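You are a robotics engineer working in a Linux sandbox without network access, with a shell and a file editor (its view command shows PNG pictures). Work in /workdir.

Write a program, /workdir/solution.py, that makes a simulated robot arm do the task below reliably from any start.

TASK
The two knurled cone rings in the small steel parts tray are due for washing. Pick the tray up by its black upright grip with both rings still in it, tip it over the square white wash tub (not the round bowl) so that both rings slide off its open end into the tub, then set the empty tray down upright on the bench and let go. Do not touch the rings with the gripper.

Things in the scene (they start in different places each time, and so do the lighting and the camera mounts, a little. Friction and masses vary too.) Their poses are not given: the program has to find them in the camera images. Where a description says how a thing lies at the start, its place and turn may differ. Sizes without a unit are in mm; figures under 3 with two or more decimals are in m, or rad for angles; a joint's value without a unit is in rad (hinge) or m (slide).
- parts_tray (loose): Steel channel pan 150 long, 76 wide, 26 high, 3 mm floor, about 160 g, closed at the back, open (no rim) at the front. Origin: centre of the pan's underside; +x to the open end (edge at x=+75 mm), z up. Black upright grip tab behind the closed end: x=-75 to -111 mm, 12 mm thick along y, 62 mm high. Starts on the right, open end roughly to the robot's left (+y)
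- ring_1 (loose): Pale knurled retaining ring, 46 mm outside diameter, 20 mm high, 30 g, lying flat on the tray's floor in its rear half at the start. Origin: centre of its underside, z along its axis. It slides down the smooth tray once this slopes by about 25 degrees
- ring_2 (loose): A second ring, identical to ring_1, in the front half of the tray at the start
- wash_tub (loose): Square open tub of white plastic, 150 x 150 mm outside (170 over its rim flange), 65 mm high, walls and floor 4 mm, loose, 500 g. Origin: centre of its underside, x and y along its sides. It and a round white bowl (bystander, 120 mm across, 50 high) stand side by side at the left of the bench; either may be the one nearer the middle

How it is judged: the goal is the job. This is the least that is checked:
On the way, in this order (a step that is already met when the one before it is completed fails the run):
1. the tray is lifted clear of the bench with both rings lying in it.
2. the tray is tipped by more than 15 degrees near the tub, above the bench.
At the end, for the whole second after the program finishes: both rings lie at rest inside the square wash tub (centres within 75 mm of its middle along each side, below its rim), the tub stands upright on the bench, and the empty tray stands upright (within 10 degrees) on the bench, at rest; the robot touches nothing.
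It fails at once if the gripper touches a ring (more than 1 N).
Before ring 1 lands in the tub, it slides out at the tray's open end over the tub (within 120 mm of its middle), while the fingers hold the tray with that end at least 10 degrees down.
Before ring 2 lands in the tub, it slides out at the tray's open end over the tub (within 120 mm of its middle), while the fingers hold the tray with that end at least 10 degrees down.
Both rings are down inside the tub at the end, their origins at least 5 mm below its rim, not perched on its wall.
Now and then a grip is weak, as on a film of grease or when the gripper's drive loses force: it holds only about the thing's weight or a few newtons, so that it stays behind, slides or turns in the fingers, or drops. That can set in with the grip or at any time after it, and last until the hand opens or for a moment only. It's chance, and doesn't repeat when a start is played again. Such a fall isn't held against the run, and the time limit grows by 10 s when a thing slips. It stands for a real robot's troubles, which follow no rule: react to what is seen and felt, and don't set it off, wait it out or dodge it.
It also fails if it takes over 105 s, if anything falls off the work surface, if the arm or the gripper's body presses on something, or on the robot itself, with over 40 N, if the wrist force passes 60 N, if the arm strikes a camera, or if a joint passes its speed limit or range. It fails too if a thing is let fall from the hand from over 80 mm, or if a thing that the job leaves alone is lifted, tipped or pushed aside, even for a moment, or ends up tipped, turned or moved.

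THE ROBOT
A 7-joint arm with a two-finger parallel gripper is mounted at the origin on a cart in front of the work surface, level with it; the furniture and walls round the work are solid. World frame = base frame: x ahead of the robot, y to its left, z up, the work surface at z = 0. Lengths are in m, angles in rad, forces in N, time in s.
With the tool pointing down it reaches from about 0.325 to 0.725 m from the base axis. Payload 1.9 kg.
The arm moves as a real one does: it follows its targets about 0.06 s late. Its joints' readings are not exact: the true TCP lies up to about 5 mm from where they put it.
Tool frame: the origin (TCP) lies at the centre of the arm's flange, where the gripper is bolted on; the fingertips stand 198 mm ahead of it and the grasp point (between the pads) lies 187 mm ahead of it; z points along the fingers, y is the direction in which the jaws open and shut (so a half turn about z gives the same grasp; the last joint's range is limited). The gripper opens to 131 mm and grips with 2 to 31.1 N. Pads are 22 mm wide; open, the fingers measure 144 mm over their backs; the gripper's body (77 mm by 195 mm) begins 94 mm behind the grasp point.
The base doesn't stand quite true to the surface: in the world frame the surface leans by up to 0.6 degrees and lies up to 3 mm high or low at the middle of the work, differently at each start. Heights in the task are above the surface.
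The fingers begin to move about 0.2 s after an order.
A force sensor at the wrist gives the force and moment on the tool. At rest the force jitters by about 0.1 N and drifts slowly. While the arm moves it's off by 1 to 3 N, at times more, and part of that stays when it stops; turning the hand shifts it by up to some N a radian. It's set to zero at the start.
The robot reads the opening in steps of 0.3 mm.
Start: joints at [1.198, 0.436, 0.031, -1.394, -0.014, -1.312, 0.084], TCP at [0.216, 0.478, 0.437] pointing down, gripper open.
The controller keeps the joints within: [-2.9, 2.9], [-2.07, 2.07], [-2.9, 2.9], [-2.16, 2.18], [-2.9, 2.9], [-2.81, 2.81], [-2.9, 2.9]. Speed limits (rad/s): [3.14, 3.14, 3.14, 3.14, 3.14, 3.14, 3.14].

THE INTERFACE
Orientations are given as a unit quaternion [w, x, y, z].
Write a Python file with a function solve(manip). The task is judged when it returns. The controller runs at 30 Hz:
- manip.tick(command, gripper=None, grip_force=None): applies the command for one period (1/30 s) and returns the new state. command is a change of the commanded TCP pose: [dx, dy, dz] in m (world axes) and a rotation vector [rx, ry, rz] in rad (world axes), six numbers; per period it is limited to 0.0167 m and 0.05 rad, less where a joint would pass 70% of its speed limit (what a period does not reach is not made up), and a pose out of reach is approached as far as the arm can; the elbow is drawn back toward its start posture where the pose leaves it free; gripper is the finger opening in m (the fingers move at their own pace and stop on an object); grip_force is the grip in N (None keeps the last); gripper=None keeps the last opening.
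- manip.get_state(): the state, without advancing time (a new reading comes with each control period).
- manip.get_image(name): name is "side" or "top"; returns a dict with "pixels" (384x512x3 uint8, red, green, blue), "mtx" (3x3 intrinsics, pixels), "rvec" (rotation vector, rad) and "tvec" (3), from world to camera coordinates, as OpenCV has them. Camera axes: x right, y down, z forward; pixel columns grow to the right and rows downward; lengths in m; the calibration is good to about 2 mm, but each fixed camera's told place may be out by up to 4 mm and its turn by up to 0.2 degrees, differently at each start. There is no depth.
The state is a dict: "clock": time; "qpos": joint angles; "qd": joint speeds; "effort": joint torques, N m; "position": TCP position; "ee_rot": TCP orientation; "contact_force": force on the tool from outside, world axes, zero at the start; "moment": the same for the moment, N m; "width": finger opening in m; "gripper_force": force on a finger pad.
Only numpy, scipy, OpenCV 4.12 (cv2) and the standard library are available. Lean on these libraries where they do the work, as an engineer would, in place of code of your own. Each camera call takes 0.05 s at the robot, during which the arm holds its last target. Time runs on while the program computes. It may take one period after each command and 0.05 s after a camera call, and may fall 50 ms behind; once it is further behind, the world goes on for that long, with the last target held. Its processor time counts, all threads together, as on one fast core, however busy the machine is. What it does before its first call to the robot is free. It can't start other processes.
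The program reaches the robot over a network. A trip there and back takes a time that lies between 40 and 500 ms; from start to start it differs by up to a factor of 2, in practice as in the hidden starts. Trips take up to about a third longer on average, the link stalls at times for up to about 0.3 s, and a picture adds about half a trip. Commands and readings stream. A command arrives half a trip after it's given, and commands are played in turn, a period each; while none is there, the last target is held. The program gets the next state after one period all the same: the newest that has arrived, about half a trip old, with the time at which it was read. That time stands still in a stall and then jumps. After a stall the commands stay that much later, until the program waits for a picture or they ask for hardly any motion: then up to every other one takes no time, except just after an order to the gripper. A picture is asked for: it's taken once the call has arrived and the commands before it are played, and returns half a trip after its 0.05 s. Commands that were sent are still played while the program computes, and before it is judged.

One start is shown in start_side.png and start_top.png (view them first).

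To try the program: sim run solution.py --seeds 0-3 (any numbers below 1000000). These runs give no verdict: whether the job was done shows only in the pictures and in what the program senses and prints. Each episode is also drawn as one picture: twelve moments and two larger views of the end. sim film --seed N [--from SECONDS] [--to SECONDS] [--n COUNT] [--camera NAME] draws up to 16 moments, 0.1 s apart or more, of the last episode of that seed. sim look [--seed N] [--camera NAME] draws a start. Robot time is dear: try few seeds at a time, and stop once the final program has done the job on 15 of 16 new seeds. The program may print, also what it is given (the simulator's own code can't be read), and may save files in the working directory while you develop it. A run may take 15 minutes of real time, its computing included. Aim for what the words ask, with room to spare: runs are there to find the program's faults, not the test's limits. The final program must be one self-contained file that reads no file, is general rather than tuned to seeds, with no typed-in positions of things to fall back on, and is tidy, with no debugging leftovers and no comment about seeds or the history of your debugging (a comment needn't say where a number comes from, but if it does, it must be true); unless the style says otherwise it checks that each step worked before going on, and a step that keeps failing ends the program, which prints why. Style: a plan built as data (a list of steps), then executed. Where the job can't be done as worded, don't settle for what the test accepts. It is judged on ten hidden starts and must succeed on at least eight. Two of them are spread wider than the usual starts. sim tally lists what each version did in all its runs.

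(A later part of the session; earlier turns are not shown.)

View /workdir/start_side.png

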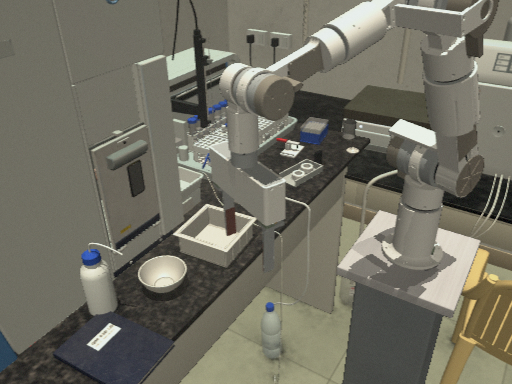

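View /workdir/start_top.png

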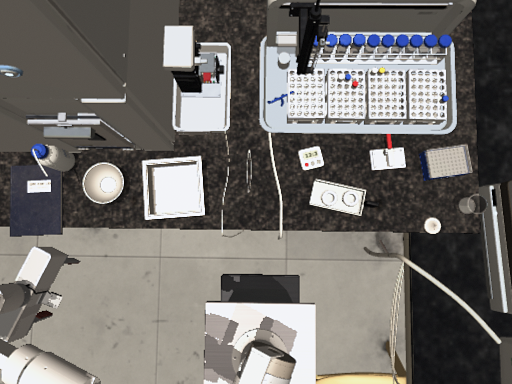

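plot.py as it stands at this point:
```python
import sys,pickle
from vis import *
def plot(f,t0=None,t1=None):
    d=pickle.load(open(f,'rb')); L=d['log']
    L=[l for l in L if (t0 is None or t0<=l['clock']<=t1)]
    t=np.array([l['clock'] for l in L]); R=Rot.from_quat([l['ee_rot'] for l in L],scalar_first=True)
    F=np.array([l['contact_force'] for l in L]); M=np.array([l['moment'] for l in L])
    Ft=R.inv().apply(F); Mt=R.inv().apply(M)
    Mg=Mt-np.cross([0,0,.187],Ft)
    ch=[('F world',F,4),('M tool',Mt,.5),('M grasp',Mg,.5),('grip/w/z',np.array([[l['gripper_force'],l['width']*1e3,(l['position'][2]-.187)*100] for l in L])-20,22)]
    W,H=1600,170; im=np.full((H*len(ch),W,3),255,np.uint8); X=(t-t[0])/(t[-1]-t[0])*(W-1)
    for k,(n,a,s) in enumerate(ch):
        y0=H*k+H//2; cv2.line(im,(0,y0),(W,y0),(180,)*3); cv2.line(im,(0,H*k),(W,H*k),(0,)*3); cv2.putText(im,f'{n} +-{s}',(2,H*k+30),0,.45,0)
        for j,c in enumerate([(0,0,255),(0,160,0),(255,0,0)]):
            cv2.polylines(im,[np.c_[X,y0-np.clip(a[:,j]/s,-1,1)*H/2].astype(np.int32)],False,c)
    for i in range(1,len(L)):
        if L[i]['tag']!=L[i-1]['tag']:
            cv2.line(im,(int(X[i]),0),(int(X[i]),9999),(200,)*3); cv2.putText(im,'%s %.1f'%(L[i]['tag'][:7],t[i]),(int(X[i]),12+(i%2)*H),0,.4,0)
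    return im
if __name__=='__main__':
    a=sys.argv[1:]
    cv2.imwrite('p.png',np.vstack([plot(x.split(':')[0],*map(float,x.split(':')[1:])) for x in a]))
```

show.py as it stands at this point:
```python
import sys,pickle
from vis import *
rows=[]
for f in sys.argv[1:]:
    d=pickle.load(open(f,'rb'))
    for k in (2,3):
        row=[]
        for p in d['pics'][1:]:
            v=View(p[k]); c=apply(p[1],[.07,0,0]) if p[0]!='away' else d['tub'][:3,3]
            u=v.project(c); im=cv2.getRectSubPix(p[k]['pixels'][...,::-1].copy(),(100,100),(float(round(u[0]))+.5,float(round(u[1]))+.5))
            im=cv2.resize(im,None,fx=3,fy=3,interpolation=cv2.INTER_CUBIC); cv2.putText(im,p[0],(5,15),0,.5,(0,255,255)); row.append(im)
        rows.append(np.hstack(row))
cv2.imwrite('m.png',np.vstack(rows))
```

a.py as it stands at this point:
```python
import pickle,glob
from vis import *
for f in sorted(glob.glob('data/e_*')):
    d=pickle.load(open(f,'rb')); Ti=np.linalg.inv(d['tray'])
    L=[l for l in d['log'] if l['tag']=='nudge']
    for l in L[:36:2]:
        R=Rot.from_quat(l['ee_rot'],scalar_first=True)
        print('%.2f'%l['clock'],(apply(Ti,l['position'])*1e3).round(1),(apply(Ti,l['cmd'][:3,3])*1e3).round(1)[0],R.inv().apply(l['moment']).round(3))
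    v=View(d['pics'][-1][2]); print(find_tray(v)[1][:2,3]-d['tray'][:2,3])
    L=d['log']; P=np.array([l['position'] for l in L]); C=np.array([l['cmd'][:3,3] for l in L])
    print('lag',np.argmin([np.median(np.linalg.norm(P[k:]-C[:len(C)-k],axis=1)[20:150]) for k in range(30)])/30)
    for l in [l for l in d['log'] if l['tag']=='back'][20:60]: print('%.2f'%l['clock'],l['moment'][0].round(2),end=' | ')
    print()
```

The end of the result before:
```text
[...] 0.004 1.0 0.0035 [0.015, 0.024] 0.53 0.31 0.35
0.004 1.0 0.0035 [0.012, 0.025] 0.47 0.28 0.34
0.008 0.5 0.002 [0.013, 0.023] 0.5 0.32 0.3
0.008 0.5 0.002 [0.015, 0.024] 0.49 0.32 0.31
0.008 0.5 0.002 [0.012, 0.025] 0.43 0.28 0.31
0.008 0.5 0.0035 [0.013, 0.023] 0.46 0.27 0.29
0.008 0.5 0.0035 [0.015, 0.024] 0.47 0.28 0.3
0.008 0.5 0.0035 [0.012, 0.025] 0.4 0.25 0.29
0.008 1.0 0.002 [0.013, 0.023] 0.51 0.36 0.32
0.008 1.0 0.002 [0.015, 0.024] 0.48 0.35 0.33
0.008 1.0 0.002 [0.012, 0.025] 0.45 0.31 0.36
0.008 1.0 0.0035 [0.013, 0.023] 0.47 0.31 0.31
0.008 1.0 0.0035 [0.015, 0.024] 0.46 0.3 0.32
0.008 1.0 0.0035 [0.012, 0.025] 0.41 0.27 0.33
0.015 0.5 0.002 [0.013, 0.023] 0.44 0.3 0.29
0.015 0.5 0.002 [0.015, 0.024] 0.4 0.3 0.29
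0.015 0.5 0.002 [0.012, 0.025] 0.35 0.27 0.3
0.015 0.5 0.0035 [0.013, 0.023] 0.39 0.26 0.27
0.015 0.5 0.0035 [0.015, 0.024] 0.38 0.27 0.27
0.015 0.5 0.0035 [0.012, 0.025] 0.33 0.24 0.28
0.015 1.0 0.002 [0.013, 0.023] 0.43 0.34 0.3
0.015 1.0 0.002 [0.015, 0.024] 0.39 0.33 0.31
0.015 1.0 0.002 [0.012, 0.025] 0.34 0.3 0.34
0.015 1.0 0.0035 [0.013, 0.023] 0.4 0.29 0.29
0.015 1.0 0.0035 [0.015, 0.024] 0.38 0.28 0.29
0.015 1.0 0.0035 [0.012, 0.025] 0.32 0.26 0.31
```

```bash
cd /workdir; cat > solution.py <<'E'
"""Tip two rings out of a parts tray into a wash tub, then put the tray back.

The job is the list PLAN at the end of the file.  Every step checks its own
result and raises Failed otherwise; the plan says where to go on from then.

Frames: the hand frame has its origin at the grasp point and is parallel to
the tray's while the tray is held (x to the open end, z up).  Positive pitch
turns the open end down.
"""
from collections import Counter, deque, namedtuple

import cv2
import numpy as np
from scipy.ndimage import map_coordinates
from scipy.optimize import least_squares
from scipy.spatial.transform import Rotation

RATE = 30
TIME_LIMIT = 105.0

# Things (m)
TRAY_L, TRAY_W, TRAY_H = 0.150, 0.076, 0.026
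TAB_THICKNESS = 0.012
TUB_BASE, TUB_RIM, TUB_H = 0.150, 0.170, 0.065
BOWL_R, BOWL_H = 0.060, 0.050
RING_RADII, RING_TOP = (0.0145, 0.0235), 0.022

# Gripper
TCP_TO_GRASP = 0.187
GRIP_FORCE = 31.1
OPENING = 0.044
HAND_MOMENT = 0.59          # N m that the hand's own weight adds per sin(pitch)
LOAD_DEPTH = 0.196          # the held tray's centre of mass below the wrist sensor

# Grasp point in the tray's frame with the fingers' edges against the back wall
GRASP = (-0.086, 0.0, 0.024)
STAND_OFF = 0.015           # gap to that wall on the way down

# Carrying and pouring
LOW, HIGH = 0.028, 0.088    # height of the tray over the bench, and over bowl and tub
NOSE_UP = np.radians(-5)
POUR_SPOT = (-0.022, 0.008)  # the lip in the tub's frame: short of the middle, on the robot's side
POUR_ARC = ((10, 0.078), (22, 0.066), (38, 0.060))   # pitch in degrees, height of the lip


class Failed(Exception):
    """A step did not have the effect it should have."""


# ---------------------------------------------------------------- geometry

def pose(p=(0, 0, 0), yaw=0.0, pitch=0.0, roll=0.0):
    T = np.eye(4)
    T[:3, :3] = Rotation.from_euler("ZYX", [yaw, pitch, roll]).as_matrix()
    T[:3, 3] = p
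    return T


def coords(T):
    """x, y, z, yaw, pitch, roll; the yaw in [0, 2 pi), as the last joint's range needs."""
    yaw, pitch, roll = Rotation.from_matrix(T[:3, :3]).as_euler("ZYX")
    return np.array([*T[:3, 3], yaw % (2 * np.pi), pitch, roll])


def apply(T, points):
    return np.asarray(points) @ T[:3, :3].T + T[:3, 3]


def raised(T, dz):
    return pose((0, 0, dz)) @ T


def corners(length, width, z):
    return np.array([[x * length / 2, y * width / 2, z] for x, y in ((1, 1), (-1, 1), (-1, -1), (1, -1))])


TRAY_SHAPE = np.vstack([corners(TRAY_L, TRAY_W, 0), corners(TRAY_L, TRAY_W, TRAY_H)])
TUB_SHAPE = np.vstack([corners(TUB_BASE, TUB_BASE, 0), corners(TUB_RIM, TUB_RIM, TUB_H - 0.002)])
TOOL_IN_HAND = pose((0, 0, TCP_TO_GRASP), np.pi, 0, np.pi)
TRAY_FROM_LIP = pose((-TRAY_L / 2, 0, 0))


# ------------------------------------------------------------------ vision

class View:
    """One calibrated picture."""

    def __init__(self, shot):
        self.K = np.asarray(shot["mtx"], float)
        self.R = cv2.Rodrigues(np.asarray(shot["rvec"], float))[0]
        self.t = np.asarray(shot["tvec"], float).ravel()
        self.eye = -self.R.T @ self.t
        self.grey = cv2.cvtColor(shot["pixels"], cv2.COLOR_RGB2GRAY).astype(np.float32)

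    def project(self, points):
        q = (np.asarray(points) @ self.R.T + self.t) @ self.K.T
        return q[..., :2] / q[..., 2:]

    def sample(self, uv):
        return map_coordinates(self.grey, [uv[..., 1], uv[..., 0]], order=1, mode="nearest")

    def rectify(self, T, half, cell):
        """Log brightness on the plane z = 0 of frame T, indexed [x, y], and the index of T's origin."""
        n = np.round(np.asarray(half) / cell).astype(int)
        corner = apply(T, [*(-n * cell), 0])
        H = self.K @ np.column_stack([self.R @ T[:3, 1] * cell, self.R @ T[:3, 0] * cell,
                                      self.R @ corner + self.t])
        flat = cv2.warpPerspective(self.grey, H, (2 * n[1] + 1, 2 * n[0] + 1),
                                   flags=cv2.INTER_LINEAR | cv2.WARP_INVERSE_MAP,
                                   borderMode=cv2.BORDER_REPLICATE)
        return np.log(flat + 10), n


def find_rectangle(view, size, z, yaws, centre, reach):
    """Rough pose of the rectangle at height z that is brighter than its surroundings on all four sides."""
    cell = 0.003
    a, b = (round(s / 2 / cell) for s in size)
    best_score, best = -np.inf, None
    for yaw in yaws:
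        T = pose((*centre, z), yaw)
        image, n = view.rectify(T, np.abs(T[:2, :2]).T @ reach, cell)
        sides = []
        for axis, offset, half_side in ((0, a, b), (1, b, a)):
            bright = cv2.dilate(image, np.ones((3, 1) if axis == 0 else (1, 3), np.uint8))
            along = (2 * half_side - 1, 1) if axis == 0 else (1, 2 * half_side - 1)
            for sign in (1, -1):
                step = np.roll(bright, 2 * sign, axis) - np.roll(bright, -3 * sign, axis)
                sides.append(np.roll(cv2.blur(np.clip(step, 0, 0.6), along), -sign * offset, axis))
        score = cv2.blur(np.min(sides, 0) + np.mean(sides, 0), (3, 3))[a:-a, b:-b]
        i = np.unravel_index(score.argmax(), score.shape)
        if score[i] > best_score:
            xy = (i - n + (a, b)) * cell
            best_score, best = score[i], T @ pose((*xy, -z))
    return best


def outline(view, T, shape):
    """Points on a shape's outline (its own frame) and the outward normals there (picture)."""
    uv = view.project(apply(T, shape))
    hull = cv2.convexHull(uv.astype(np.float32), returnPoints=False).ravel()
    points, normals = [], []
    for i, j in zip(hull, np.roll(hull, -1)):
        d = uv[j] - uv[i]
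        length = np.linalg.norm(d)
        open_end = shape is TRAY_SHAPE and {i, j} == {4, 7}
        if length < 5 or open_end:
            continue
        normal = np.array([d[1], -d[0]]) / length
        normal *= np.sign(normal @ (uv[i] - uv.mean(0)))
        for s in np.arange(1.5, length - 1.5) / length:
            points.append(shape[i] + s * (shape[j] - shape[i]))
            normals.append(normal)
    return np.array(points), np.array(normals)


def fit_outline(view, T, shape):
    """Refine the pose of a pale thing standing on the dark bench; also the share of its outline that fits."""
    for reach in (4.0, 2.5, 2.0):
        points, normals = outline(view, T, shape)
        uv = view.project(apply(T, points))
        s = np.arange(-reach - 0.75, reach + 0.76, 0.25)
        profile = view.sample(uv[:, None] + s[:, None] * normals[:, None])
        inner, outer = profile[:, :-6], profile[:, 6:]
        drop = (inner - outer) * (outer < 1.6 * np.median(profile[:, -1]) + 15)
        seen = drop.max(1) > 15
        if seen.sum() < 20:
            return T, 0.0
        near_peak = np.abs(np.arange(drop.shape[1]) - drop.argmax(1)[:, None]) <= 4
        weight = np.clip(drop - drop.max(1, keepdims=True) / 2, 0, None) * near_peak + 1e-9
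        edge = uv + (weight @ s[3:-3] / weight.sum(1))[:, None] * normals

        def residual(x):    # shift, turn, and how much the outline is grown by blur
            moved = view.project(apply(T @ pose((x[0], x[1], 0), x[2]), points))
            return ((moved - edge) * normals).sum(1)[seen] + x[3]

        fit = least_squares(residual, np.zeros(4), loss="cauchy", f_scale=0.5,
                            x_scale=[0.003, 0.003, 0.04, 1], max_nfev=10)
        T = T @ pose((*fit.x[:2], 0), fit.x[2])
    return T, np.sum(np.abs(fit.fun) < 1.0) / len(points)


def find_circles(view, T, z, half, radii, count):
    """The best (score, centre) of concentric circular edges at height z, within half of T's origin."""
    cell = 0.0015
    m = int(max(radii) / cell) + 4
    image, n = view.rectify(T @ pose((0, 0, z)), np.add(half, m * cell), cell)
    image = cv2.GaussianBlur(image, (0, 0), 0.5)
    gradient = (cv2.Sobel(image, -1, 0, 1) + 1j * cv2.Sobel(image, -1, 1, 0)) / 8
    direction = gradient ** 2 / (np.abs(gradient) ** 2 + 0.004 ** 2)
    x, y = np.mgrid[-m:m + 1, -m:m + 1] * cell
    band = sum(np.exp(-((np.hypot(x, y) - r) / 0.0035) ** 2) for r in radii)
    kernel = band / band.sum() * np.exp(2j * np.arctan2(y, x))
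    score = sum(cv2.filter2D(part(direction).astype(np.float32), -1, part(kernel))
                for part in (np.real, np.imag))[m:-m, m:-m].copy()
    found = []
    for _ in range(count):
        i = np.unravel_index(score.argmax(), score.shape)
        found.append((float(score[i]), apply(T, [*((i - n + m) * cell), 0])))
        cv2.circle(score, (int(i[1]), int(i[0])), int(0.025 / cell), -1, -1)
    return found


def count_rings(view, T, half):
    return sum(score > 0.40 for score, _ in find_circles(view, T, RING_TOP, half, RING_RADII, 2))


def find_tub(view):
    """The tub, with its x axis along the side nearest to the robot's left, or None."""
    rough = find_rectangle(view, (TUB_RIM, TUB_RIM), TUB_H, np.radians(np.arange(45, 135, 5)),
                           (0.5, 0.3), (0.25, 0.4))
    T, share = fit_outline(view, rough, TUB_SHAPE)
    return T if share > 0.55 else None


def find_bowl(view, tub):
    (score, centre), = find_circles(view, pose(tub[:3, 3]), BOWL_H, (0.12, 0.35), [BOWL_R], 1)
    return centre if score > 0.55 else None


def find_standing_tray(view):
    """The tray standing on the bench with its open end more or less to the left, or None."""
    rough = find_rectangle(view, (TRAY_L, TRAY_W), TRAY_H / 2, np.radians(np.arange(25, 156, 5)),
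                           (0.5, -0.1), (0.22, 0.55))
    T, share = fit_outline(view, rough, TRAY_SHAPE)
    return T if share > 0.7 else None


# --------------------------------------------------------------------- arm

class Arm:
    """Moves the hand frame and keeps the recent readings."""

    def __init__(self, manip):
        self.manip = manip
        self.state = manip.get_state()
        self.readings = deque([self.state], maxlen=RATE)
        self.opening = None
        self.target = self.hand()

    def hand(self):
        T = np.eye(4)
        T[:3, :3] = Rotation.from_quat(self.state["ee_rot"], scalar_first=True).as_matrix()
        T[:3, 3] = self.state["position"]
        return T @ np.linalg.inv(TOOL_IN_HAND)

    def recent(self, key, count=6):
        return np.median([s[key] for s in list(self.readings)[-count:]], axis=0)

    def weight(self, count=6):
        return -self.recent("contact_force", count)[2]

    def moment(self, count=6):
        """Moment that turns the hand's front down, less that of the hand's own weight."""
        states = list(self.readings)[-count:]
        tools = Rotation.from_quat([s["ee_rot"] for s in states], scalar_first=True).as_matrix()
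        return np.median([s["moment"] @ R[:, 1] + HAND_MOMENT * R[2, 0] for s, R in zip(states, tools)])

    def look(self, camera):
        return View(self.manip.get_image(camera))

    def tick(self, target=None):
        target = self.target if target is None else target
        old, new = self.target @ TOOL_IN_HAND, target @ TOOL_IN_HAND
        turn = Rotation.from_matrix(new[:3, :3] @ old[:3, :3].T).as_rotvec()
        state = self.manip.tick(np.r_[new[:3, 3] - old[:3, 3], turn],
                                gripper=self.opening, grip_force=GRIP_FORCE)
        if state["clock"] > self.state["clock"]:
            self.readings.append(state)
        self.state, self.target = state, target

    def wait(self, seconds):
        """Hold still until the readings are that much newer."""
        until = self.state["clock"] + seconds
        while self.state["clock"] < until:
            self.tick()

    def lead(self):
        """How far the target is ahead of the newest reading, at the wrist or the fingers."""
        ends = [[0, 0, 0], [0, 0, TCP_TO_GRASP]]
        return np.linalg.norm(apply(self.target, ends) - apply(self.hand(), ends), axis=1).max()

    def settle(self, stop=None):
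        """Wait until the hand has arrived, or has stood still somewhere else for a while."""
        since, where = self.state["clock"], self.state["position"]
        while self.lead() > 0.001 and self.state["clock"] < since + 1.0:
            self.tick()
            if stop and stop():
                return False
            if np.linalg.norm(self.state["position"] - where) > 0.001:
                since, where = self.state["clock"], self.state["position"]
        return True

    def move(self, waypoints, speed=0.2, turn_rate=0.6, stop=None, max_lead=np.inf):
        """Follow a smoothed path; False if stop() ended it, with the waypoints passed removed from the list."""
        knots = np.array([coords(T) for T in (self.target, *waypoints)])
        legs = np.diff(knots, axis=0)
        times = np.cumsum([0, *np.maximum(np.linalg.norm(legs[:, :3], axis=1) / speed,
                                          np.linalg.norm(legs[:, 3:], axis=1) / turn_rate) + 1e-6])
        window = np.hanning(13 if speed < 0.3 else 21)
        t = np.arange(1 - len(window), times[-1] * RATE + len(window)) / RATE
        path = np.column_stack([np.convolve(np.interp(t, times, k), window / window.sum(), "valid")
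                                for k in knots.T])
        for i, q in enumerate(path):
            self.tick(pose(q[:3], *q[3:]))
            held_up = self.state["clock"]
            while True:
                if stop and stop():
                    del waypoints[:np.searchsorted(times[1:-1], t[i + len(window) // 2])]
                    return False
                if self.lead() <= max_lead:
                    break
                if self.state["clock"] > held_up + 1.5:
                    raise Failed("the arm does not follow")
                self.tick()
        return self.settle(stop)

    def go(self, waypoints, **pace):
        """Move through free space, and make up for what the controller has not reached."""
        rest = self.recent("contact_force")

        def bumped():
            return np.linalg.norm(self.recent("contact_force") - rest) > 12

        for _ in range(3):
            if not self.move(waypoints, stop=bumped, **pace):
                self.move([self.hand()])
                raise Failed("the hand ran into something")
            if self.lead() < 0.002:
                return
            self.target, waypoints = self.hand(), waypoints[-1:]
        raise Failed("the pose is out of reach")

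    def feel(self, goal, speed, moment, force, max_lead=0.004):
        """Creep towards goal and stop where the wrist first feels more; True if it did."""
        self.wait(0.2)
        moment0, force0 = self.moment(), self.recent("contact_force")

        def touched():
            return (abs(self.moment(3) - moment0) > moment
                    or np.linalg.norm(self.recent("contact_force", 3) - force0) > force)

        if self.move([goal], speed, stop=touched, max_lead=max_lead):
            return False
        return True

    def set_fingers(self, opening, done):
        self.opening = opening
        until = self.state["clock"] + 2.5
        while not done() and self.state["clock"] < until:
            self.tick()
        self.wait(0.15)


# --------------------------------------------------------------------- job

class Job:
    """The steps of the plan, and what is known about the scene."""

    def __init__(self, manip):
        self.arm = Arm(manip)
        self.tub = self.bowl = self.home = self.tray = None
        self.grasp = pose(GRASP)        # the hand in the tray's frame
        self.tare = (0.0, 0.0)          # moment and weight read with the hand empty
        self.load = (0.0, 0.0)          # the same for the level tray, less the tare

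    # -- looking

    def survey(self):
        view = self.arm.look("top")
        self.tub = find_tub(view)
        if self.tub is None:
            raise Failed("the tub is not to be seen")
        self.bowl = find_bowl(view, self.tub)
        self.home = self.tray = find_standing_tray(view)
        if self.tray is None:
            raise Failed("the tray is not to be seen")

    def find_tray_again(self):
        view = self.arm.look("top")
        self.arm.look("side")
        self.tray = find_standing_tray(view)
        if self.tray is None:
            raise Failed("the tray is not to be seen")

    def verify(self):
        view = self.arm.look("top")
        self.tray = find_standing_tray(view)
        if self.tray is None:
            raise Failed("the tray is not standing on the bench")
        left = count_rings(view, self.tray, (0.06, 0.016))
        washed = count_rings(view, self.tub, (0.052, 0.052))
        print(f"rings seen: {washed} in the tub, {left} in the tray")
        if left:
            raise Failed("a ring is still in the tray")

    # -- gripping

    def reach(self):
        arm = self.arm
        arm.opening = OPENING
        above = self.tray @ pose(GRASP) @ pose((-STAND_OFF, 0, 0.075))
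        here, there = coords(arm.target), coords(above)
        path = [raised(above, 0.05), above]
        if np.linalg.norm(there[:2] - here[:2]) > 0.4:      # swing round the arm's base
            half = (here + there) / 2
            half[:2] *= max(1, 0.42 / np.linalg.norm(half[:2]))
            path.insert(0, pose((*half[:2], max(here[2], 0.2)), *half[3:]))
        arm.go(path, speed=0.35, turn_rate=1.2)
        arm.wait(0.2)
        self.tare = (arm.moment(), arm.weight())

    def straddle(self):
        """Lower the open fingers on either side of the tab and bring them up to the back wall."""
        arm = self.arm
        down = self.tray @ pose(GRASP) @ pose((-STAND_OFF, 0, 0))
        arm.move([down @ pose((0, 0, 0.058))], 0.1)
        if arm.feel(down, 0.04, moment=0.12, force=5, max_lead=0.008):
            short = (np.linalg.inv(down) @ arm.hand())[2, 3]
            arm.move([arm.hand() @ pose((0, 0, 0.004))], 0.05)
            if short > 0.008:
                raise Failed("the fingers met something on the way down")
        self.tare = (arm.moment(), arm.weight())
        arm.feel(arm.target @ pose((STAND_OFF + 0.010, 0, 0)), 0.012, moment=0.04, force=4)
        arm.move([arm.hand()], 0.05)

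    def grip(self):
        arm = self.arm
        arm.set_fingers(0.0, lambda: arm.state["width"] < TAB_THICKNESS + 0.002)
        if abs(arm.state["width"] - TAB_THICKNESS) > 0.003:
            raise Failed(f"the fingers closed to {arm.state['width'] * 1000:.0f} mm, not on the tab")

    def lift(self):
        arm = self.arm
        self.tray = arm.target @ np.linalg.inv(self.grasp)
        arm.move([raised(arm.target, LOW)], 0.1)
        arm.wait(0.2)
        self.load = (arm.moment() - self.tare[0], arm.weight() - self.tare[1])
        print("load", np.round(self.load, 3))
        if self.load[0] < 0.06 or arm.state["width"] < TAB_THICKNESS / 2:
            raise Failed("the tray has not come up with the hand")

    # -- moving the held tray

    def slipping(self, tolerance=0.06):
        arm = self.arm
        pitch = coords(arm.hand())[4]
        expected = self.load[0] * np.cos(pitch) - self.load[1] * LOAD_DEPTH * np.sin(pitch)
        return (arm.state["width"] < TAB_THICKNESS / 2
                or arm.recent("gripper_force", 3) < GRIP_FORCE / 2
                or abs(arm.moment(9) - self.tare[0] - expected) > tolerance + 0.15 * abs(pitch))

    def convey(self, trays, **pace):
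        """Take the tray through these poses, and stop to check whenever it feels wrong."""
        path = [T @ self.grasp for T in trays]
        while not self.arm.move(path, stop=self.slipping, **pace):
            self.arm.settle()
            self.arm.wait(0.35)
            print("alarm", self.arm.state["clock"])
            if self.slipping():
                raise Failed("the tray has slipped")

    def over_tub(self, pitch, height):
        heading = np.clip(coords(self.tub)[3], np.radians(85), np.radians(105))
        return pose(self.tub[:3, 3], heading) @ pose((*POUR_SPOT, height), 0, pitch) @ TRAY_FROM_LIP

    def climb_line(self):
        """The y at which the tray has to be high enough for the bowl and the tub."""
        edge = apply(self.tub, TUB_SHAPE)[:, 1].min()
        edge = min(edge, edge - 3 * BOWL_R if self.bowl is None else self.bowl[1] - BOWL_R)
        return edge - TRAY_L / 2 - 0.02

    def carry(self):
        end = self.over_tub(NOSE_UP, HIGH + 0.004)
        x, _, _, heading = coords(end)[:4]
        y = self.climb_line()
        self.convey([pose((x, y - 0.04, LOW + 0.006), heading, NOSE_UP),
                     pose((x, y, HIGH - 0.003), heading, NOSE_UP), end])

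    def pour(self):
        self.convey([self.over_tub(np.radians(a), h) for a, h in POUR_ARC], turn_rate=0.35)
        self.arm.wait(0.5)

    def bring_back(self):
        level = self.over_tub(0, HIGH)
        x, _, _, heading = coords(level)[:4]
        y = self.climb_line()
        self.load = (self.load[0] - 0.04, self.load[1] - 0.6)
        self.convey([self.over_tub(np.radians(20), 0.078), level, pose((x, y, HIGH), heading),
                     pose((x, y - 0.04, LOW + 0.006), heading), raised(self.home, LOW)])

    def set_down(self):
        arm = self.arm
        arm.move([raised(arm.target, 0.012 - LOW)], 0.08)
        if not arm.feel(raised(arm.target, -0.030), 0.015, moment=0.06, force=4):
            raise Failed("no bench was felt under the tray")

    def lower(self):
        """After a slip: bring the hand down until the tray is borne by what is under it."""
        arm = self.arm
        arm.look("top"), arm.look("side")
        if arm.state["width"] > TAB_THICKNESS / 2:
            arm.feel(raised(arm.target, GRASP[2] + 0.004 - arm.target[2, 3]), 0.03, moment=0.3, force=3.5)

    def let_go(self):
        arm = self.arm
        arm.set_fingers(OPENING, lambda: arm.state["width"] > OPENING - 0.003)
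        if arm.state["width"] < OPENING - 0.008:
            raise Failed("the fingers do not open")

    def withdraw(self):
        """Up, and then aside and towards the robot, out of the cameras' view of the tray and the tub."""
        arm = self.arm
        up = arm.target @ pose((-0.006, 0, 0.08))
        x, y, z, yaw = coords(up)[:4]
        y = min(y - 0.15, -0.25) if y > -0.25 else y - 0.06
        arm.go([up, pose((x, up[1, 3] - 0.02, max(z, 0.16)), yaw), pose((0.36, y, 0.18), yaw)], speed=0.3)


Step = namedtuple("Step", "name action then on_failure")

PLAN = [
    Step("survey", Job.survey, "reach", "survey"),
    Step("reach", Job.reach, "straddle", "reach"),
    Step("straddle", Job.straddle, "grip", "clear"),
    Step("grip", Job.grip, "lift", "release"),
    Step("lift", Job.lift, "carry", "lower"),
    Step("carry", Job.carry, "pour", "lower"),
    Step("pour", Job.pour, "bring back", "lower"),
    Step("bring back", Job.bring_back, "set down", "lower"),
    Step("set down", Job.set_down, "let go", "lower"),
    Step("let go", Job.let_go, "withdraw", "let go"),
    Step("withdraw", Job.withdraw, "verify", "withdraw"),
    Step("verify", Job.verify, None, "find again"),
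    Step("lower", Job.lower, "release", "release"),
    Step("release", Job.let_go, "clear", "release"),
    Step("clear", Job.withdraw, "find again", "clear"),
    Step("find again", Job.find_tray_again, "reach", "find again"),
]


def solve(manip):
    cv2.setNumThreads(1)
    job = Job(manip)
    steps = {step.name: step for step in PLAN}
    failures = Counter()
    step = PLAN[0]
    while step:
        try:
            step.action(job)
            following = step.then
        except Failed as why:
            failures[step.name] += 1
            print(f"{job.arm.state['clock']:.1f} s, {step.name}: {why}")
            if failures[step.name] >= 3:
                print(f"giving up: '{step.name}' keeps failing")
                return
            following = step.on_failure
        step = steps.get(following)
    print("done")
E
cat > harness.py <<'E'

# ---- development harness: logging and injected weak grips
import pickle, os
INJECT = __INJECT__
class Spy:
    def __init__(s,m): s.m=m; s.log=[]; s.pics=[]; s.tag=''; s.t0={}; s.n=0; s.on=None; s.used=False; s.st=m.get_state(); s.inj=None
    def get_state(s): return s.m.get_state()
    def get_image(s,n):
        im=s.m.get_image(n); s.pics.append((s.tag,n,s.st,im)); return im
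    def tick(s,c,gripper=None,grip_force=None):
        s.n+=1; hide=False
        if INJECT and s.inj is None: s.inj=INJECT.get(s.key(),()); print('inject',s.inj)
        if s.inj and not s.used and s.inj[0] in s.t0 and s.n>=s.t0[s.inj[0]]+s.inj[1]*30:
            if s.on is None: s.on=s.n
            if gripper or s.n-s.on>s.inj[2]*30: s.used=True
            else: grip_force=2.0
        s.st=s.m.tick(c,gripper=gripper,grip_force=grip_force); s.log.append(dict(s.st,tag=s.tag))
        return s.st
    def key(s): return '%d_%d'%(s.job.home[0,3]*1e3,-s.job.home[1,3]*1e3)
_solve=solve
def solve(m):
    spy=Spy(m); line=[]
    def wrap(st):
        def f(job):
            spy.job=job; spy.tag=st.name; spy.t0.setdefault(st.name,spy.n); line.append('%s %.1f'%(st.name,spy.st['clock']))
            return st.action(job)
        return st._replace(action=f)
    PLAN[:]=[wrap(s) for s in PLAN]
    try: _solve(spy)
    finally:
        print(' | '.join(line))
        name='data/r_%s.pkl'%spy.key(); print(name,'tub',spy.job.tub[:2,3].round(3),'q7max %.2f'%max(l['qpos'][6] for l in spy.log))
        pickle.dump(dict(log=spy.log,pics=spy.pics,tub=spy.job.tub,home=spy.job.home,bowl=spy.job.bowl),open(name,'wb'))
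E
cat > mk.sh <<'E'
(cat solution.py; sed "s/__INJECT__/${1:-None}/" harness.py) > dev.py
E
sh mk.sh; sim run dev.py --seeds 2-5
```

```text
seed 2: ran (51.84 s, 0.22 s of it while the program computed)
  peaks (forces smoothed over 0.04 s; joint_speed as a share of its limit): {'wrist_N': 8.59, 'joint_speed': 0.71}
  printed:
    load [0.146 2.355]
    alarm 15.7167
    alarm 20.0583
    20.1 s, carry: the tray has slipped
    35.4 s, reach: the pose is out of reach
    42.8 s, reach: the pose is out of reach
    50.3 s, reach: the pose is out of reach
    giving up: 'reach' keeps failing
    survey 0.0 | reach 0.0 | straddle 5.9 | grip 12.3 | lift 13.2 | carry 14.2 | lower 20.1 | release 22.2 | clear 23.0 | find again 26.2 | reach 26.2 | reach 35.4 | reach 42.8
    data/r_473_176.pkl tub [0.471 0.42 ] q7max 1.88
seed 3: ran (32.74 s, 0.23 s of it while the program computed)
  peaks (forces smoothed over 0.04 s; joint_speed as a share of its limit): {'wrist_N': 3.33, 'joint_speed': 0.27}
  printed:
    load [0.129 1.769]
    alarm 15.25
    alarm 16.525
    alarm 17.875
    rings seen: 1 in the tub, 0 in the tray
    done
    survey 0.0 | reach 0.0 | straddle 5.8 | grip 12.1 | lift 12.9 | carry 13.9 | pour 19.5 | bring back 22.8 | set down 26.5 | let go 28.6 | withdraw 29.4 | verify 30.9
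    data/r_434_210.pkl tub [0.462 0.247] q7max 2.40
seed 4: ran (48.13 s, 0.19 s of it while the program computed)
  peaks (forces smoothed over 0.04 s; joint_speed as a share of its limit): {'wrist_N': 3.86, 'joint_speed': 0.4}
  printed:
    load [0.186 2.37 ]
    alarm 17.1667
    alarm 18.4417
    alarm 19.6417
    alarm 20.975
    alarm 22.3
    alarm 23.7
    alarm 25.0
    alarm 26.4333
    alarm 33.4417
    alarm 35.1833
    alarm 36.475
    alarm 37.875
    alarm 39.525
    rings seen: 2 in the tub, 0 in the tray
    done
    survey 0.0 | reach 0.0 | straddle 6.4 | grip 14.0 | lift 14.7 | carry 15.8 | pour 27.3 | bring back 30.9 | set down 41.5 | let go 43.7 | withdraw 44.6 | verify 46.2
    data/r_457_305.pkl tub [0.455 0.338] q7max 2.45
seed 5: ran (48.99 s, 0.2 s of it while the program computed)
  peaks (forces smoothed over 0.04 s; joint_speed as a share of its limit): {'wrist_N': 3.9, 'joint_speed': 0.25}
  printed:
    load [0.17  2.305]
    alarm 16.725
    alarm 18.05
    alarm 20.9083
    alarm 23.7583
    alarm 25.3667
    alarm 33.0083
    alarm 34.5333
    alarm 36.0
    alarm 37.4417
    alarm 38.8833
    alarm 40.2417
    alarm 41.6667
    rings seen: 0 in the tub, 0 in the tray
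    done
    survey 0.0 | reach 0.0 | straddle 6.3 | grip 13.3 | lift 14.1 | carry 15.2 | pour 26.8 | bring back 30.4 | set down 42.1 | let go 44.4 | withdraw 45.3 | verify 47.0
    data/r_491_218.pkl tub [0.465 0.372] q7max 2.40
seed 2 drawn, picture: /workdir/pics/film_8_2.png
seed 3 drawn, picture: /workdir/pics/film_8_3.png
seed 4 drawn, picture: /workdir/pics/film_8_4.png
seed 5 drawn, picture: /workdir/pics/film_8_5.png
4 run
```

View /workdir/pics/film_8_2.png

```bash
cd /workdir; python3 plot.py data/r_473_176.pkl:6:24 data/r_491_218.pkl:6:46; cat > show.py <<'E'
import sys,pickle
from solution import *
ims=[]
for f in sys.argv[1:]:
    d=pickle.load(open(f,'rb'))
    for tag,n,st,sh in d['pics'][1:]:
        v=View(sh); u=v.project([.47,.08,0.03]); im=cv2.getRectSubPix(sh['pixels'][...,::-1].copy(),(300,130),(float(round(u[0]))+.5,float(round(u[1]))+.5))
        im=cv2.resize(im,None,fx=2.5,fy=2.5,interpolation=cv2.INTER_CUBIC); cv2.putText(im,f[7:-4]+' '+tag,(5,15),0,.5,(0,255,255)); ims.append(im)
if len(ims)%2: ims.append(ims[0]*0)
cv2.imwrite('m.png',np.vstack([np.hstack(ims[i:i+2]) for i in range(0,len(ims),2)]))
E
python3 show.py data/r_*
```

View /workdir/p.png

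View /workdir/m.png

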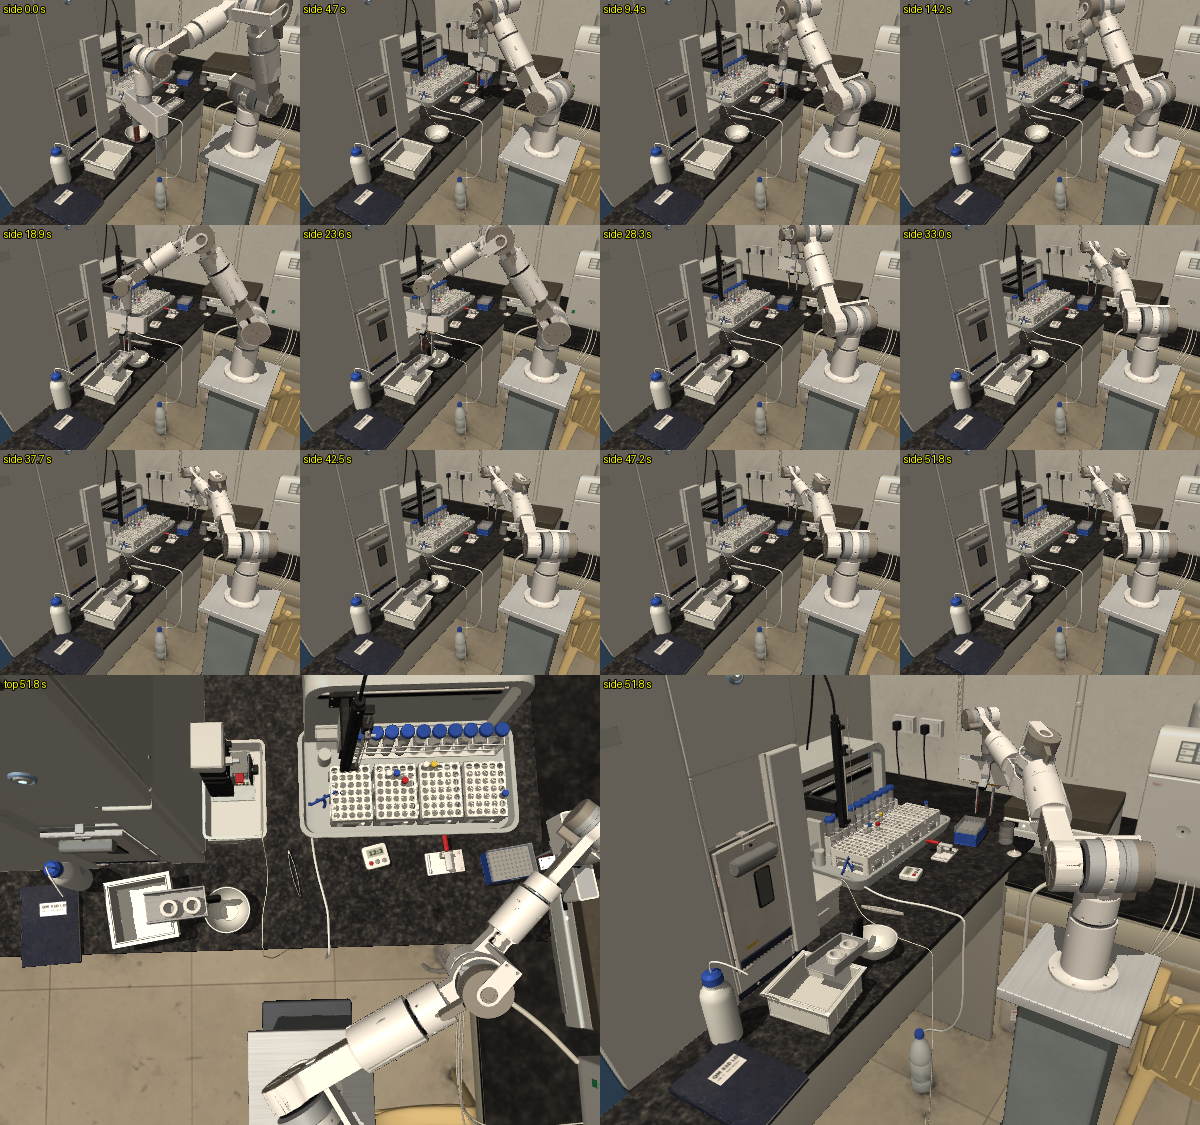

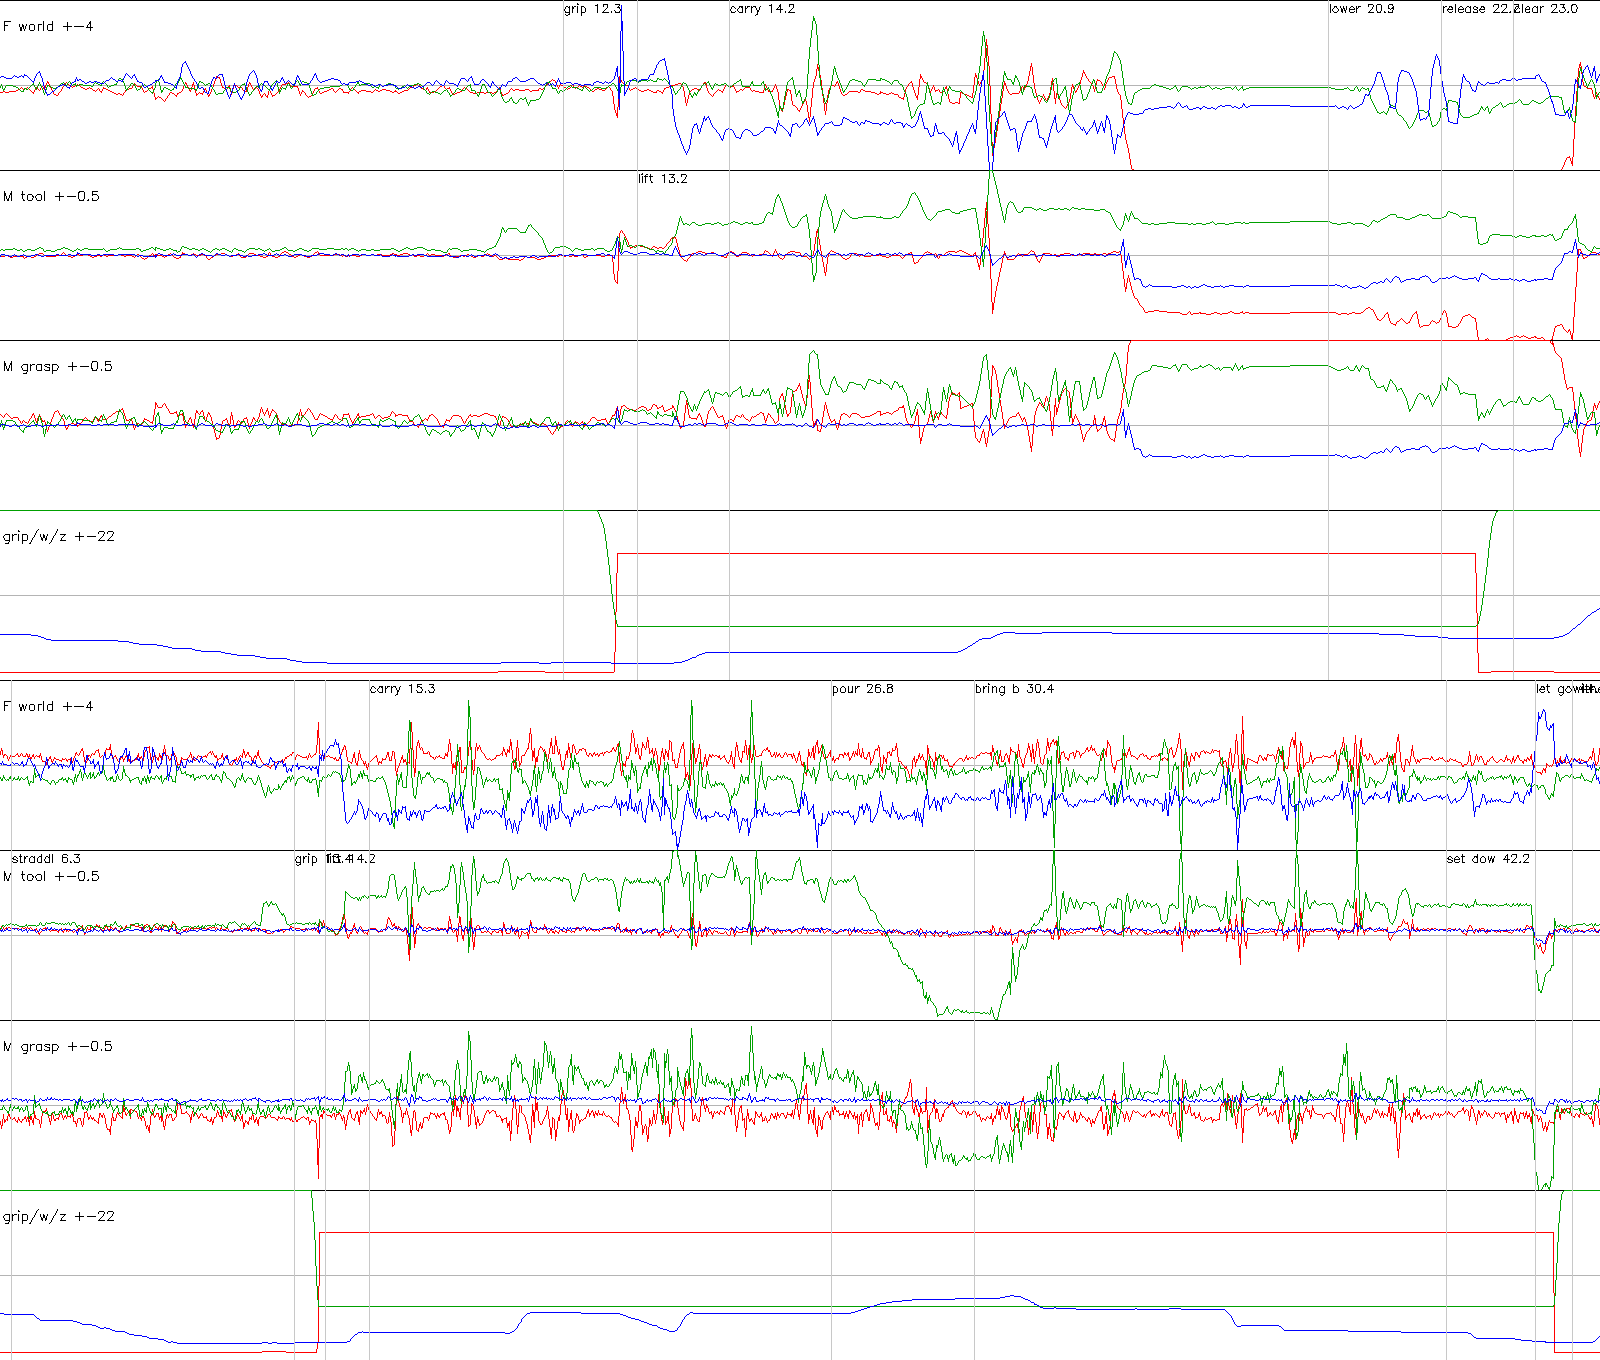

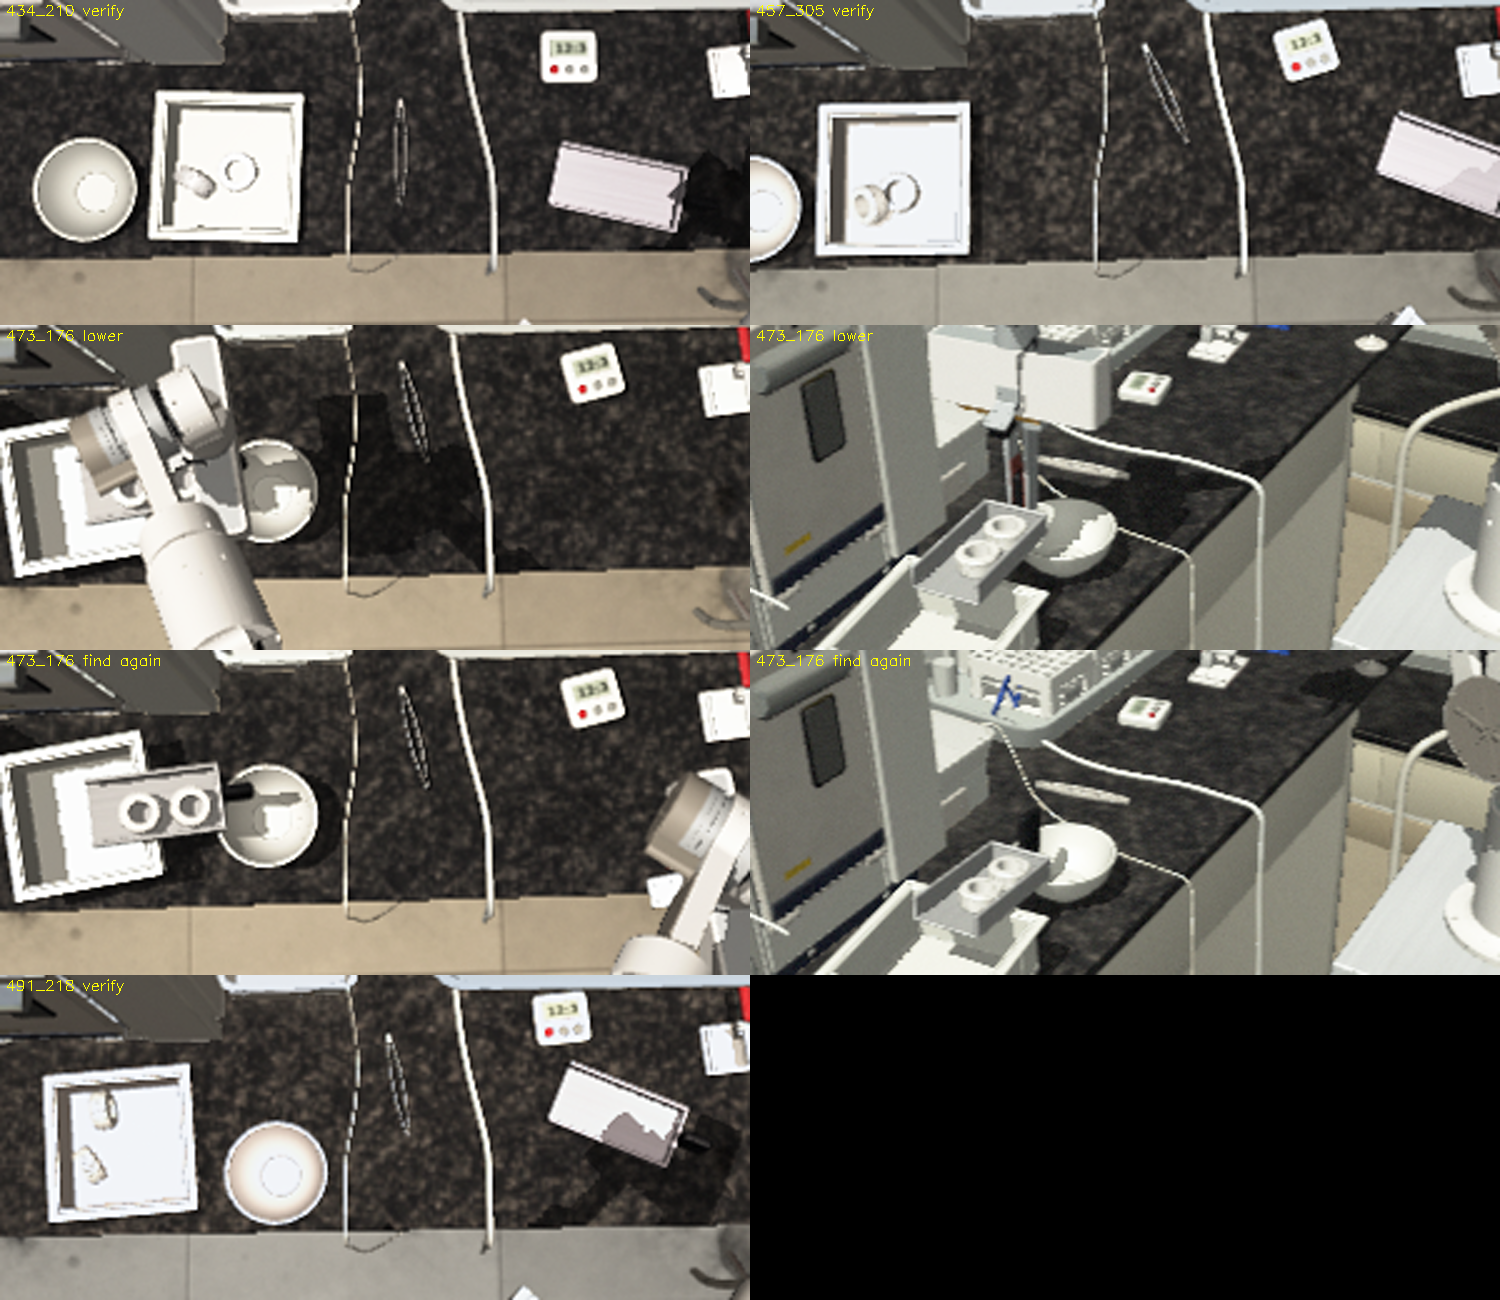

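```bash
cd /workdir; cat > a.py <<'E'
import pickle,glob
from solution import *
from scipy.ndimage import median_filter
for f in sorted(glob.glob('data/r_*')):
    d=pickle.load(open(f,'rb')); L=[l for i,l in enumerate(d['log']) if i and l['clock']>d['log'][i-1]['clock']]
    t=np.array([l['clock'] for l in L]); P=np.array([l['position'] for l in L]); R=Rotation.from_quat([l['ee_rot'] for l in L],scalar_first=True).as_matrix()
    M=np.einsum('ni,ni->n',[l['moment'] for l in L],R[:,:,1]); tag=np.array([l['tag'] for l in L])
    C=P+R[:,:,2]*0.1
    A=np.gradient(np.gradient(C,t,axis=0),t,axis=0); a=-np.einsum('ni,ni->n',A,R[:,:,0]); s=R[:,2,0]
    for tg in ('reach','carry','bring back'):
        k=tag==tg
        if k.sum()<5: continue
        X=np.c_[np.ones(k.sum()),s[k],a[k]]
        c=least_squares(lambda c:X@c-M[k],np.zeros(3),loss='cauchy',f_scale=.02).x
        r=M[k]-X@c; print(f,tg,c.round(3),'resid med9',np.abs(median_filter(r,9)).max().round(3),'med7',np.abs(median_filter(r,7)).max().round(3),'uncomp',np.abs(median_filter(r+c[2]*a[k],9)).max().round(3))
    if '473' in f:
        i=np.argmax((tag=='carry')&(np.array([l['contact_force'][0] for l in L])<-4)); print('hit',P[i])
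d=pickle.load(open('data/r_473_176.pkl','rb'))
a,b=[View(p[3]) for p in d['pics'][-2:]]
def un(v,p):
    u=np.round(v.project([.47,.08,.03])); return u+.5+(np.array(p)+.5)/2.5-.5-[149.5,64.5]
p,q=un(a,(583,714-650)),un(b,(1153-750,716-650))
X=cv2.triangulatePoints(a.K@np.c_[a.R,a.t],b.K@np.c_[b.R,b.t],p,q).ravel(); print('timer button',X[:3]/X[3])
E
python3 a.py
```

```text
data/r_434_210.pkl reach [0.008 2.345 0.051] resid med9 0.023 med7 0.023 uncomp 0.051
data/r_434_210.pkl carry [ 0.162 -0.988  0.113] resid med9 0.029 med7 0.038 uncomp 0.081
data/r_434_210.pkl bring back [ 0.112 -0.885  0.088] resid med9 0.01 med7 0.01 uncomp 0.048
data/r_457_305.pkl reach [ 0.006 -0.445  0.056] resid med9 0.013 med7 0.013 uncomp 0.047
data/r_457_305.pkl carry [ 0.184 -1.095  0.137] resid med9 0.026 med7 0.053 uncomp 0.089
data/r_457_305.pkl bring back [ 0.138 -1.035  0.121] resid med9 0.017 med7 0.024 uncomp 0.1
data/r_473_176.pkl reach [ 0.027 -0.482  0.059] resid med9 0.038 med7 0.038 uncomp 0.066
data/r_473_176.pkl carry [ 0.186 -0.947  0.119] resid med9 0.085 med7 0.086 uncomp 0.085
hit [0.4930803  0.22039363 0.2877309 ]
data/r_491_218.pkl reach [0.021 2.731 0.045] resid med9 0.039 med7 0.039 uncomp 0.04
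data/r_491_218.pkl carry [ 0.222 -1.202  0.124] resid med9 0.035 med7 0.04 uncomp 0.139
data/r_491_218.pkl bring back [ 0.178 -1.032  0.112] resid med9 0.027 med7 0.035 uncomp 0.096
timer button [ 0.58317884 -0.17644854  0.0048948 ]
```

```bash
cd /workdir; python3 - <<'E'
s=open('solution.py').read()
def rep(a,b):
    global s
    assert s.count(a)==1,a
    s=s.replace(a,b)
a=s.index('    def moment(self'); b=s.index('    def look(')
s=s[:a]+'''    def moment(self, count=6, carried=0.0):
        """Moment that turns the hand's front down, less what tilting and speeding up the hand add to it."""
        states = list(self.readings)[-count - 2:]
        t = np.array([s["clock"] for s in states])
        tools = Rotation.from_quat([s["ee_rot"] for s in states], scalar_first=True).as_matrix()
        middle = np.array([s["position"] for s in states]) + 0.1 * tools[:, :, 2]
        felt = np.gradient(np.gradient(middle, t, axis=0), t, axis=0) / 9.81 + (0, 0, 1)
        read = np.sum([s["moment"] for s in states] * tools[:, :, 1], axis=1)
        added = -(HAND_MOMENT + carried * LOAD_DEPTH) * np.sum(felt * tools[:, :, 0], axis=1)
        return np.median((read - added)[-count:])

'''+s[b:]
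rep('''        for i, q in enumerate(path):
            self.tick(pose(q[:3], *q[3:]))
''','''        turns = list(times[1:-1])
        for now, q in zip(t[len(window) // 2:], path):
            self.tick(pose(q[:3], *q[3:]))
            while turns and now >= turns[0]:
                del turns[0], waypoints[0]
''')
rep('''                    del waypoints[:np.searchsorted(times[1:-1], t[i + len(window) // 2])]
''','')
rep("np.hanning(13 if speed < 0.3 else 21)","np.hanning(11 if speed < 0.15 else 19)")
rep("force=4)\n        arm.move([arm.hand()], 0.05)\n","force=4)\n        arm.settle()\n")
rep('''        expected = self.load[0] * np.cos(pitch) - self.load[1] * LOAD_DEPTH * np.sin(pitch)
''','''        change = arm.moment(9, self.load[1]) - self.tare[0] - self.load[0] * np.cos(pitch)
''')
rep("abs(arm.moment(9) - self.tare[0] - expected)","abs(change)")
rep('''        heading = np.clip(coords(self.tub)[3], np.radians(85), np.radians(105))
        return pose(self.tub[:3, 3], heading)''','''        return pose(self.tub[:3, 3], POUR_HEADING)''')
rep("POUR_SPOT = ","POUR_HEADING = np.radians(82)   # keeps the gripper's body from reaching beyond the tub's far side\nPOUR_SPOT = ")
rep('''        arm.look("top"), arm.look("side")
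''','''        arm.look("side")
''')
rep('''        if self.tray is None:
            raise Failed("the tray is not to be seen")

    def verify''','''        raise SystemError

    def verify''')
open('solution.py','w').write(s)
h=open('harness.py').read()
h=h.replace("    finally:","    except SystemError: pass\n    finally:")
open('harness.py','w').write(h)
E
sh mk.sh "{'473_176':('carry',2.0,99),'434_210':('carry',1.0,99),'457_305':('pour',0.6,99),'491_218':('carry',2.6,0.3)}"; sim run dev.py --seeds 2-5
```

```text
seed 2: ran (25.42 s, 0.24 s of it while the program computed)
  peaks (forces smoothed over 0.04 s; joint_speed as a share of its limit): {'wrist_N': 3.15, 'joint_speed': 0.33}
  printed:
    inject ('carry', 2.0, 99)
    load [0.155 2.317]
    alarm 16.9167
    16.9 s, carry: the tray has slipped
    survey 0.0 | reach 0.0 | straddle 5.9 | grip 11.9 | lift 12.7 | carry 13.7 | lower 16.9 | release 20.0 | clear 20.9 | find again 23.2
    data/r_473_176.pkl tub [0.471 0.42 ] q7max 1.88
seed 3: ran (22.31 s, 0.17 s of it while the program computed)
  peaks (forces smoothed over 0.04 s; joint_speed as a share of its limit): {'wrist_N': 11.41, 'joint_speed': 0.27}
  printed:
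    inject ('carry', 1.0, 99)
    load [0.123 1.974]
    alarm 15.5417
    15.5 s, carry: the tray has slipped
    survey 0.0 | reach 0.0 | straddle 5.8 | grip 11.6 | lift 12.4 | carry 13.5 | lower 15.5 | release 17.7 | clear 18.5 | find again 20.3
    data/r_434_210.pkl tub [0.462 0.247] q7max 1.43
seed 4: ran (27.01 s, 0.15 s of it while the program computed)
  peaks (forces smoothed over 0.04 s; joint_speed as a share of its limit): {'wrist_N': 3.67, 'joint_speed': 0.37}
  printed:
    inject ('pour', 0.6, 99)
    load [0.163 2.559]
    alarm 20.4583
    20.5 s, pour: the tray has slipped
    survey 0.0 | reach 0.0 | straddle 6.3 | grip 13.3 | lift 14.0 | carry 15.0 | pour 18.6 | lower 20.5 | release 21.6 | clear 22.4 | find again 24.9
    data/r_457_305.pkl tub [0.455 0.338] q7max 2.25
seed 5: ran (25.75 s, 0.12 s of it while the program computed)
  peaks (forces smoothed over 0.04 s; joint_speed as a share of its limit): {'wrist_N': 3.15, 'joint_speed': 0.26}
  printed:
    inject ('carry', 2.6, 0.3)
    load [0.174 2.626]
    alarm 18.725
    18.7 s, carry: the tray has slipped
    survey 0.0 | reach 0.0 | straddle 6.2 | grip 12.9 | lift 13.7 | carry 14.9 | lower 18.7 | release 20.0 | clear 20.9 | find again 23.5
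    data/r_491_218.pkl tub [0.465 0.372] q7max 2.11
seed 2 drawn, picture: /workdir/pics/film_12_2.png
seed 3 drawn, picture: /workdir/pics/film_12_3.png
seed 4 drawn, picture: /workdir/pics/film_12_4.png
seed 5 drawn, picture: /workdir/pics/film_12_5.png
4 run
```

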